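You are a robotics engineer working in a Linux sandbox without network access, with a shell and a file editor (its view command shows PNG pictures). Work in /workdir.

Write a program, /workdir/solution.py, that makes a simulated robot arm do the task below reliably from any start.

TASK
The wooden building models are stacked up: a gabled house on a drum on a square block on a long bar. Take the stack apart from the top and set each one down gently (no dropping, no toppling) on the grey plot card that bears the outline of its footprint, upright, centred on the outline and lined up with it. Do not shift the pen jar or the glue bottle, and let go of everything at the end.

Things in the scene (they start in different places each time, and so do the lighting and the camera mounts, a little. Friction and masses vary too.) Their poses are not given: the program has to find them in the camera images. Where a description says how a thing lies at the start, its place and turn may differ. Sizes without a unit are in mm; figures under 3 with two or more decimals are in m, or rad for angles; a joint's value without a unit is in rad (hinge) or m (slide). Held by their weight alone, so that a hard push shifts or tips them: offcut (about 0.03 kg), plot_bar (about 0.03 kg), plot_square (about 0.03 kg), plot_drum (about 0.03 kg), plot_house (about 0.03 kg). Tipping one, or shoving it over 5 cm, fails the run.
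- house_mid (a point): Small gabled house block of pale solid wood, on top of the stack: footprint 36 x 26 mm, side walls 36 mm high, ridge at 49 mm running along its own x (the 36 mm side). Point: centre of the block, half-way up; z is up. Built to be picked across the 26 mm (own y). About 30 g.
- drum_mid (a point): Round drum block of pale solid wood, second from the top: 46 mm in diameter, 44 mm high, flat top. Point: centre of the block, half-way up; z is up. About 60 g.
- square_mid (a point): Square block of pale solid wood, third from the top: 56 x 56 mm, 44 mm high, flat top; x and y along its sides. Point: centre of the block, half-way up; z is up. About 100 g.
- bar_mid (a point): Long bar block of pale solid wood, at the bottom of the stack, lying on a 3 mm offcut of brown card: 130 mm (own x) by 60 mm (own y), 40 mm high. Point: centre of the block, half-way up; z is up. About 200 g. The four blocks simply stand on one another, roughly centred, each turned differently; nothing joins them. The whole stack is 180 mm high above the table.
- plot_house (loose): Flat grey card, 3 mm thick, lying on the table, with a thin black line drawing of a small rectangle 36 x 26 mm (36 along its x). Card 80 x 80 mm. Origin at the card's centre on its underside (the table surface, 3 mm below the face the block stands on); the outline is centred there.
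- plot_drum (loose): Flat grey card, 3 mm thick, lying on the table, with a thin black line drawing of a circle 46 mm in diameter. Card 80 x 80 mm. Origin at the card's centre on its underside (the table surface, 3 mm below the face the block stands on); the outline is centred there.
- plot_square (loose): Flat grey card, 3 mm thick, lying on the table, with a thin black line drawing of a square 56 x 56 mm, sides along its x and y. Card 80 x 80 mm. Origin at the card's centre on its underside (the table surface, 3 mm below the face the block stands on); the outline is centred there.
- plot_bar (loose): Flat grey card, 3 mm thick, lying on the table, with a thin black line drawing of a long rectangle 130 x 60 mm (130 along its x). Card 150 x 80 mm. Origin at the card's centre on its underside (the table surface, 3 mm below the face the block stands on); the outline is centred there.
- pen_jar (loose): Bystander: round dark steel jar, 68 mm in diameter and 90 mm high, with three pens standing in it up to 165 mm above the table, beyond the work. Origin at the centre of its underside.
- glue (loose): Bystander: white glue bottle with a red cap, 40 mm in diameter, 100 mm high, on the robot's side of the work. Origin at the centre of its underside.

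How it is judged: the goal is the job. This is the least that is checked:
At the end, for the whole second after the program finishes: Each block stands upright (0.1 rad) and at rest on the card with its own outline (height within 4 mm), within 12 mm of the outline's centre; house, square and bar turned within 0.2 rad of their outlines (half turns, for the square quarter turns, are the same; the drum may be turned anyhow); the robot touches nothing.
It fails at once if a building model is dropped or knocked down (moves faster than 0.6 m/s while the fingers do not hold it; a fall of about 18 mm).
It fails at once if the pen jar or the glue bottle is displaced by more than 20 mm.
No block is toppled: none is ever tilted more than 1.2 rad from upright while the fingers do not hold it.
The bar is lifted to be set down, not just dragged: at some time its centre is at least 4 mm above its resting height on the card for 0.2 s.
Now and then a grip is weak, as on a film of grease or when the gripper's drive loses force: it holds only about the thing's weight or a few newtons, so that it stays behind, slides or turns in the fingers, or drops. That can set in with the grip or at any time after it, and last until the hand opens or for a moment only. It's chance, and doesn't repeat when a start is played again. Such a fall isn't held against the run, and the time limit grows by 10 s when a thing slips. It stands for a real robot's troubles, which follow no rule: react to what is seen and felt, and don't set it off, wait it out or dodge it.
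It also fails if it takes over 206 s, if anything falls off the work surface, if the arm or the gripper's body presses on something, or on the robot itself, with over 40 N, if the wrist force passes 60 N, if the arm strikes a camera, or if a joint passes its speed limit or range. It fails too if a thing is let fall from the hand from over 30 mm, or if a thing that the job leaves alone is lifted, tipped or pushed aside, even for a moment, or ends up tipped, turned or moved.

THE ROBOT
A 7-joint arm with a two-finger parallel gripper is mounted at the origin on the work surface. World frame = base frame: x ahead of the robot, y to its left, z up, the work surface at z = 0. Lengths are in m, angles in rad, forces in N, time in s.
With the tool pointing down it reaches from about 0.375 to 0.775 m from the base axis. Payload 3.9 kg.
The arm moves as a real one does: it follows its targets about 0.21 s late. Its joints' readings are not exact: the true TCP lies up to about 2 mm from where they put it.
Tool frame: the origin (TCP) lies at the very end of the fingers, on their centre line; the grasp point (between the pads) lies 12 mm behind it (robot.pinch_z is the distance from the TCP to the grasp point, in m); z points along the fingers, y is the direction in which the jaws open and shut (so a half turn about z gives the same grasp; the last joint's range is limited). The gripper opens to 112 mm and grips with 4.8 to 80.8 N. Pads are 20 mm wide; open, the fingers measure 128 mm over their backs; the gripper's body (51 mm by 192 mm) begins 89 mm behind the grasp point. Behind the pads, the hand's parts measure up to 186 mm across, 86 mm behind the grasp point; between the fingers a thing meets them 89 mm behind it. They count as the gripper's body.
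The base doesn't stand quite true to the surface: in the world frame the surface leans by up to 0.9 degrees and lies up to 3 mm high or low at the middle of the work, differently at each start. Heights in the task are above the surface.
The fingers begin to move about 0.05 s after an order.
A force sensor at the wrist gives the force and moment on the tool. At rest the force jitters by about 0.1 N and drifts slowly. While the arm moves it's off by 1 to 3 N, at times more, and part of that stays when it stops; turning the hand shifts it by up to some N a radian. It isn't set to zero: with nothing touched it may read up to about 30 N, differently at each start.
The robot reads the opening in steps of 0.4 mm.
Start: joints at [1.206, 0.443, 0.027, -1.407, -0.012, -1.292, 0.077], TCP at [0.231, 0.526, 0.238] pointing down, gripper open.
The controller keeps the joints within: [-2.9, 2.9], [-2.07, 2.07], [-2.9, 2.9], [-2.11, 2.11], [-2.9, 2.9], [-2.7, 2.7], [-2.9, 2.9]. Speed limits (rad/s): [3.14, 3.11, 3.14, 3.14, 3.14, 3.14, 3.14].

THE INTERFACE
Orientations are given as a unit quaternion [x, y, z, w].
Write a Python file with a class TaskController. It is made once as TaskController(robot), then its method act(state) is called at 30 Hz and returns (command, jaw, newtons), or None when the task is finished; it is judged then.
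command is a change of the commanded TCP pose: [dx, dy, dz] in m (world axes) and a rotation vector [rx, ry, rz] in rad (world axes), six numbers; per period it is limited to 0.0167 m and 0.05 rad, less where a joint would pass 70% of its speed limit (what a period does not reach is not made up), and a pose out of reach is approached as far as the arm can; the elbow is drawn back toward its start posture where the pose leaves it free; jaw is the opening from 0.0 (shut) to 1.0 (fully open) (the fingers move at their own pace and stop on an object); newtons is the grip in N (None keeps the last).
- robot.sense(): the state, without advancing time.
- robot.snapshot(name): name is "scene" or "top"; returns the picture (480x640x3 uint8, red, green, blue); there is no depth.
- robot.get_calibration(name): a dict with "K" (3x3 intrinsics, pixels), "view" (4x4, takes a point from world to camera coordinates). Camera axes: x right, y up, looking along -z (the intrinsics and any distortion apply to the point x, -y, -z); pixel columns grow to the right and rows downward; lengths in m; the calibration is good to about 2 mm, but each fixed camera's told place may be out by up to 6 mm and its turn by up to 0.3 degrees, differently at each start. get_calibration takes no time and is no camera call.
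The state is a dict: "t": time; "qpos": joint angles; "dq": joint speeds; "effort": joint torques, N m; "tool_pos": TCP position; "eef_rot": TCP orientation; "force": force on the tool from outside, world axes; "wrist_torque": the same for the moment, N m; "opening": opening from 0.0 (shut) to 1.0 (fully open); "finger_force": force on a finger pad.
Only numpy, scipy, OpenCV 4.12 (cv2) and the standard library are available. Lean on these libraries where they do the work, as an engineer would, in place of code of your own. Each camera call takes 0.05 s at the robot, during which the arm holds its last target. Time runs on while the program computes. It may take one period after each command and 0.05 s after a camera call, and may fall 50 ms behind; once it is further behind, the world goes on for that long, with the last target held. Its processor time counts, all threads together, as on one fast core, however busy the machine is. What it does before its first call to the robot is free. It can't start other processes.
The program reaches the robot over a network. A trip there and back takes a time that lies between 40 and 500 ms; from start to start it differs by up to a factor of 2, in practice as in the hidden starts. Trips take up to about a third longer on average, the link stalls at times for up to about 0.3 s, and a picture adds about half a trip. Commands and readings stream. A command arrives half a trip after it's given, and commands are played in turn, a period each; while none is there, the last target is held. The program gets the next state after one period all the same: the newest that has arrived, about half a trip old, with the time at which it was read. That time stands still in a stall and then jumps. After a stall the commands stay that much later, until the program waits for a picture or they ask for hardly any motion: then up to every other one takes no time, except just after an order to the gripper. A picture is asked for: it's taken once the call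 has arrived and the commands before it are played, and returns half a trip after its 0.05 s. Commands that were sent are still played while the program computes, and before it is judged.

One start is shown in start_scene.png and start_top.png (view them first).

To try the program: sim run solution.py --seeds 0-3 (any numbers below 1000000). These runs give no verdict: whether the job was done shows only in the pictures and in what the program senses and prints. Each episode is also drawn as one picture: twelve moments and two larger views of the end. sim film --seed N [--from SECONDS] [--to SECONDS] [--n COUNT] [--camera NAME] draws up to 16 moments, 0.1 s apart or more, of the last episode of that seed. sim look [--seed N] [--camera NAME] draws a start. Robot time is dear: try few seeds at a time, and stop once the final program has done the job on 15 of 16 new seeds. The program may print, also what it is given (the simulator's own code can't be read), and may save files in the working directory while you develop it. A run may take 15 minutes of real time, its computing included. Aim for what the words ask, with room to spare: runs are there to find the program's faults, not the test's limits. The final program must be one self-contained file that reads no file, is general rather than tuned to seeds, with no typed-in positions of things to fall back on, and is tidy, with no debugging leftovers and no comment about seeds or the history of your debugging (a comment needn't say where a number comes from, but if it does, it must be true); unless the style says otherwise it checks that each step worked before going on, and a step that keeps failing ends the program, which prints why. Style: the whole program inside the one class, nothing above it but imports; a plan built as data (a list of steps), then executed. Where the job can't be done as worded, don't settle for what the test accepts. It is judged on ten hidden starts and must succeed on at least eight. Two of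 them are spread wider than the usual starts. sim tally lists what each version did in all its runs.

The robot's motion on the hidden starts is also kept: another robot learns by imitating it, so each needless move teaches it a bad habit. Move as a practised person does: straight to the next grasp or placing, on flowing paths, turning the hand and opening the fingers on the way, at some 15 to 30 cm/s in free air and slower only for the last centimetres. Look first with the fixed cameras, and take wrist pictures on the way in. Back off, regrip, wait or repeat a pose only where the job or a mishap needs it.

View /workdir/start_scene.png

View /workdir/start_top.png

```bash
cd /workdir; ls -la; sim --help; sim run --help; sim look --help; sim film --help; nproc; python3 -c "import cv2,scipy,numpy;print(cv2.__version__,scipy.__version__,numpy.__version__)"
```

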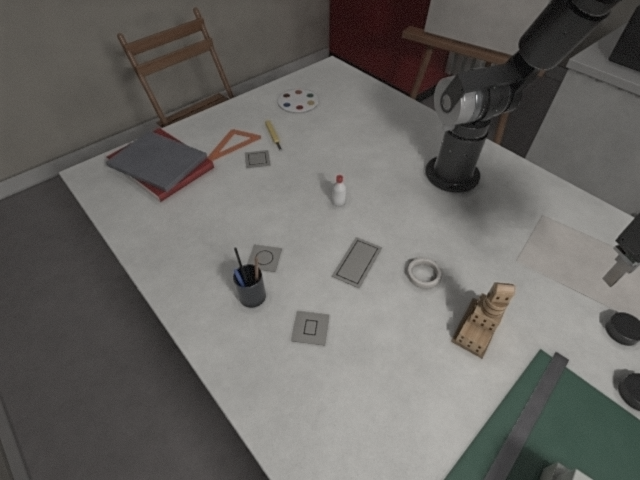

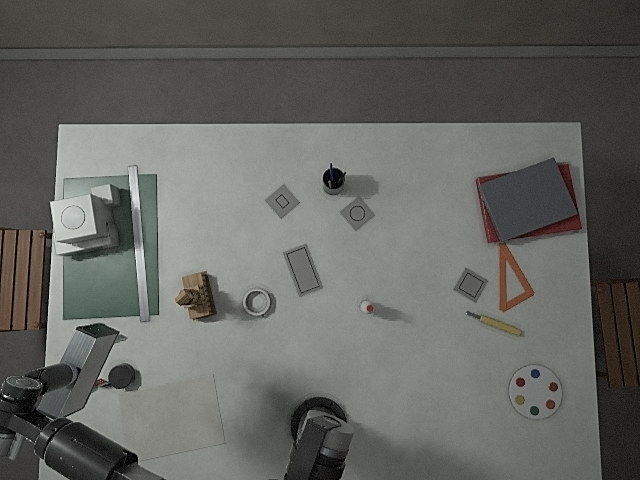

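```text
total 800
drwxr-xr-x  3 agent agent   4096 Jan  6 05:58 .
drwxr-xr-x 23 root  root    4096 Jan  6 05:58 ..
drwxr-xr-x  2 agent agent   4096 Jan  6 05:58 pics
-rw-r--r--  1 agent agent 377358 Jan  1  1970 start_scene.png
-rw-r--r--  1 agent agent 425367 Jan  1  1970 start_top.png
usage: sim [-h] {run,look,film,tally} ...

positional arguments:
  {run,look,film,tally}

options:
  -h, --help            show this help message and exit
usage: sim run [-h] [--seeds SEEDS] [--film] program

positional arguments:
  program

options:
  -h, --help     show this help message and exit
  --seeds SEEDS
  --film
usage: sim look [-h] [--seed SEED] [--camera CAMERA]

options:
  -h, --help       show this help message and exit
  --seed SEED
  --camera CAMERA
usage: sim film [-h] [--seed SEED] [--from START] [--to STOP] [--n N]
                [--camera CAMERA]

options:
  -h, --help       show this help message and exit
  --seed SEED
  --from START
  --to STOP
  --n N
  --camera CAMERA
4
4.12.0 1.16.1 2.3.5
```

```bash
cd /workdir; for s in 0 1 2 3; do sim look --seed $s; done; sim look --seed 1 --camera top; ls -la pics; sim tally; python3 -c "import matplotlib" ; pip list 2>/dev/null
```

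```bash
cd /workdir; python3 -c "
import cv2,numpy as np
a=cv2.imread('start_top.png');b=cv2.imread('start_scene.png')
A=cv2.resize(a[255:335,160:240],None,fx=9,fy=9,interpolation=cv2.INTER_CUBIC)
B=cv2.resize(b[275:365,440:530],None,fx=8,fy=8,interpolation=cv2.INTER_CUBIC)
cv2.imwrite('/tmp/z.png',np.hstack([A,B]))"
```

View /tmp/z.png

```text
picture: /workdir/pics/look_1.png
picture: /workdir/pics/look_2.png
picture: /workdir/pics/look_3.png
picture: /workdir/pics/look_4.png
picture: /workdir/pics/look_5.png
total 1900
drwxr-xr-x 2 agent agent   4096 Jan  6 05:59 .
drwxr-xr-x 3 agent agent   4096 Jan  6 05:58 ..
-rw-r--r-- 1 agent agent 378615 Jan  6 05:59 look_1.png
-rw-r--r-- 1 agent agent 366521 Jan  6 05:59 look_2.png
-rw-r--r-- 1 agent agent 376929 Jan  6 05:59 look_3.png
-rw-r--r-- 1 agent agent 381639 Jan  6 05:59 look_4.png
-rw-r--r-- 1 agent agent 420595 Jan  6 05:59 look_5.png
no runs yet
Traceback (most recent call last):
  File "<string>", line 1, in <module>
    import matplotlib
ModuleNotFoundError: No module named 'matplotlib'
```

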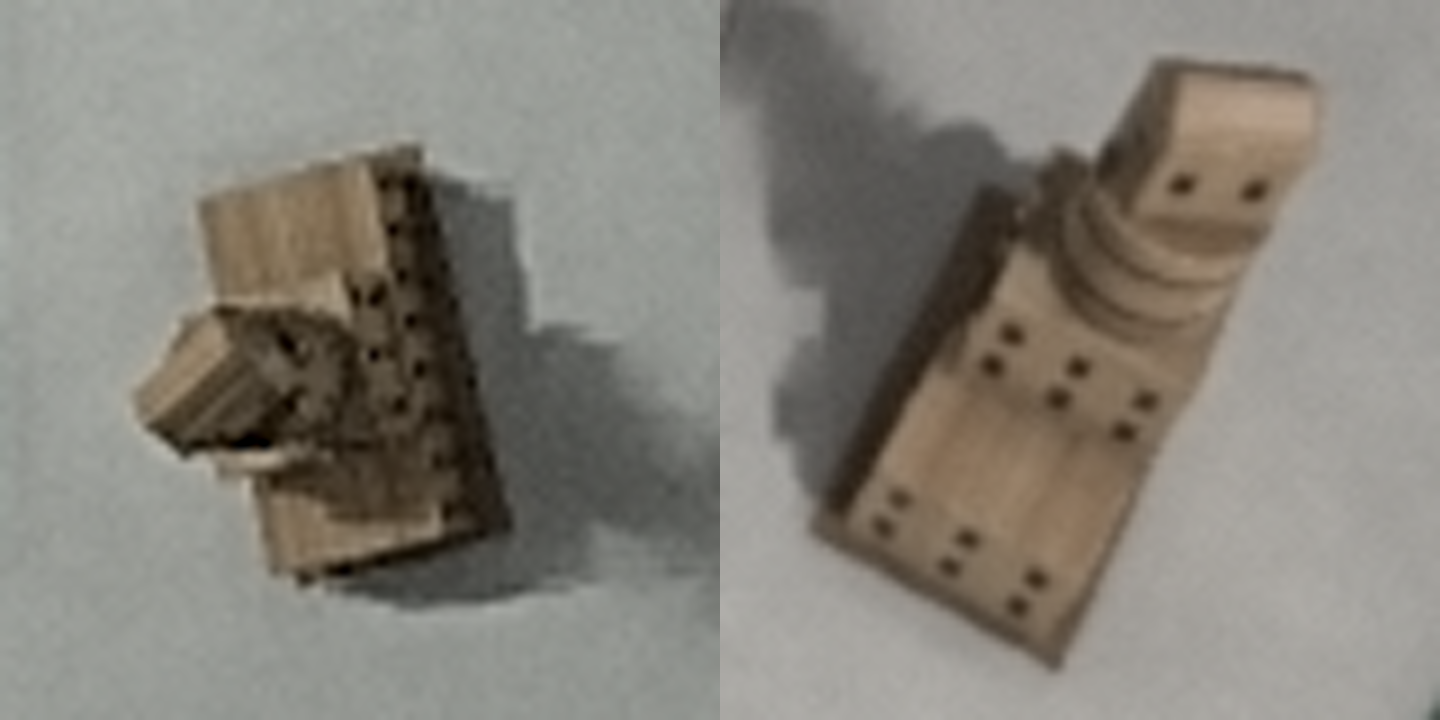

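```bash
cd /workdir; mkdir -p data dev; cat > dev/cap.py <<'E'
import numpy as np, pickle, time, os
class TaskController:
    def __init__(s, robot):
        s.r=robot
    def act(s, st):
        r=s.r
        d={'state':st,'cal':{n:r.get_calibration(n) for n in('top','scene')},'im':{}}
        ts=[st['t']]
        for n in ('top','scene'):
            d['im'][n]=[]
            for i in range(2):
                d['im'][n].append(r.snapshot(n)); ts.append(r.sense()['t'])
        k=len(os.listdir('/workdir/data'))
        pickle.dump(d,open('/workdir/data/c%03d.pkl'%k,'wb'))
        print(k,ts,r.pinch_z,[a for a in dir(r) if a[0]!='_'])
        if k==0: print(st,d['cal'])
        return None
E
sim run dev/cap.py --seeds 0-0; ls data
for s in 0 1 2 3 4 5; do sim look --seed $s --camera top; done; ls pics
```

```text
seed 0: ran (2.68 s)
  peaks (forces smoothed over 0.04 s; joint_speed as a share of its limit): {'wrist_N': 0.01, 'joint_speed': 0.0}
  printed:
    0 [0.0, 0.2583, 0.5917, 0.9167, 1.275] 0.0115 ['IKError', 'get_calibration', 'pinch_z', 'sense', 'snapshot']
    {'t': 0.0, 'qpos': array([ 1.20590134,  0.44353277,  0.02749059, -1.40802557, -0.01209983,
           -1.29159682,  0.07700208]), 'dq': array([-0.00332631, -0.00130157, -0.00262997,  0.00017688,  0.00156486,
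            0.00439124,  0.00054757]), 'effort': array([-7.68058474e-02, -3.31870770e+01, -1.57252910e+00,  1.29555480e+01,
           -7.24506380e-01, -2.64278688e-02,  5.32106681e-03]), 'tool_pos': array([0.23099606, 0.52616262, 0.23782583]), 'eef_rot': array([ 8.37261093e-01,  5.46802860e-01, -6.04918787e-04,  3.58382859e-04]), 'force': array([  4.50890656,   8.62038985, -14.43623547]), 'wrist_torque': array([ 0.20358865, -0.26394171, -0.09639632]), 'finger_force': 0.0, 'opening': 1.001248884924175} {'top': {'K': array([[450.32002409,   0.        , 319.54798728],
           [  0.        , 450.32002409, 242.7167939 ],
           [  0.        ,   0.        ,   1.        ]]), 'view': array([[-0.00733593, -0.99995001, -0.00679421, -0.00319076],
           [ 0.99268619, -0.00810105,  0.12045125, -0.5813287 ],
           [-0.12050027, -0.00586089,  0.99269599, -1.33273197],
           [ 0.        ,  0.        ,  0.        ,  1.        ]])}, 'scene': {'K': array([[403.08961297,   0.        , 319.71053645],
           [  0.        , 403.08961297, 241.73568125],
           [  0.        ,   0.        ,   1.        ]]), 'view': array([[-0.75486801,  0.6557343 ,  0.01366795,  0.41351486],
           [-0.51026554, -0.60024502,  0.61590177,  0.22188224],
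           [ 0.41207203,  0.45795026,  0.78770438, -1.32226906],
           [ 0.        ,  0.        ,  0.        ,  1.        ]])}}
1 run
c000.pkl
picture: /workdir/pics/look_6.png
picture: /workdir/pics/look_7.png
picture: /workdir/pics/look_8.png
picture: /workdir/pics/look_9.png
picture: /workdir/pics/look_10.png
picture: /workdir/pics/look_11.png
look_1.png
look_10.png
look_11.png
look_2.png
look_3.png
look_4.png
look_5.png
look_6.png
look_7.png
look_8.png
look_9.png
```

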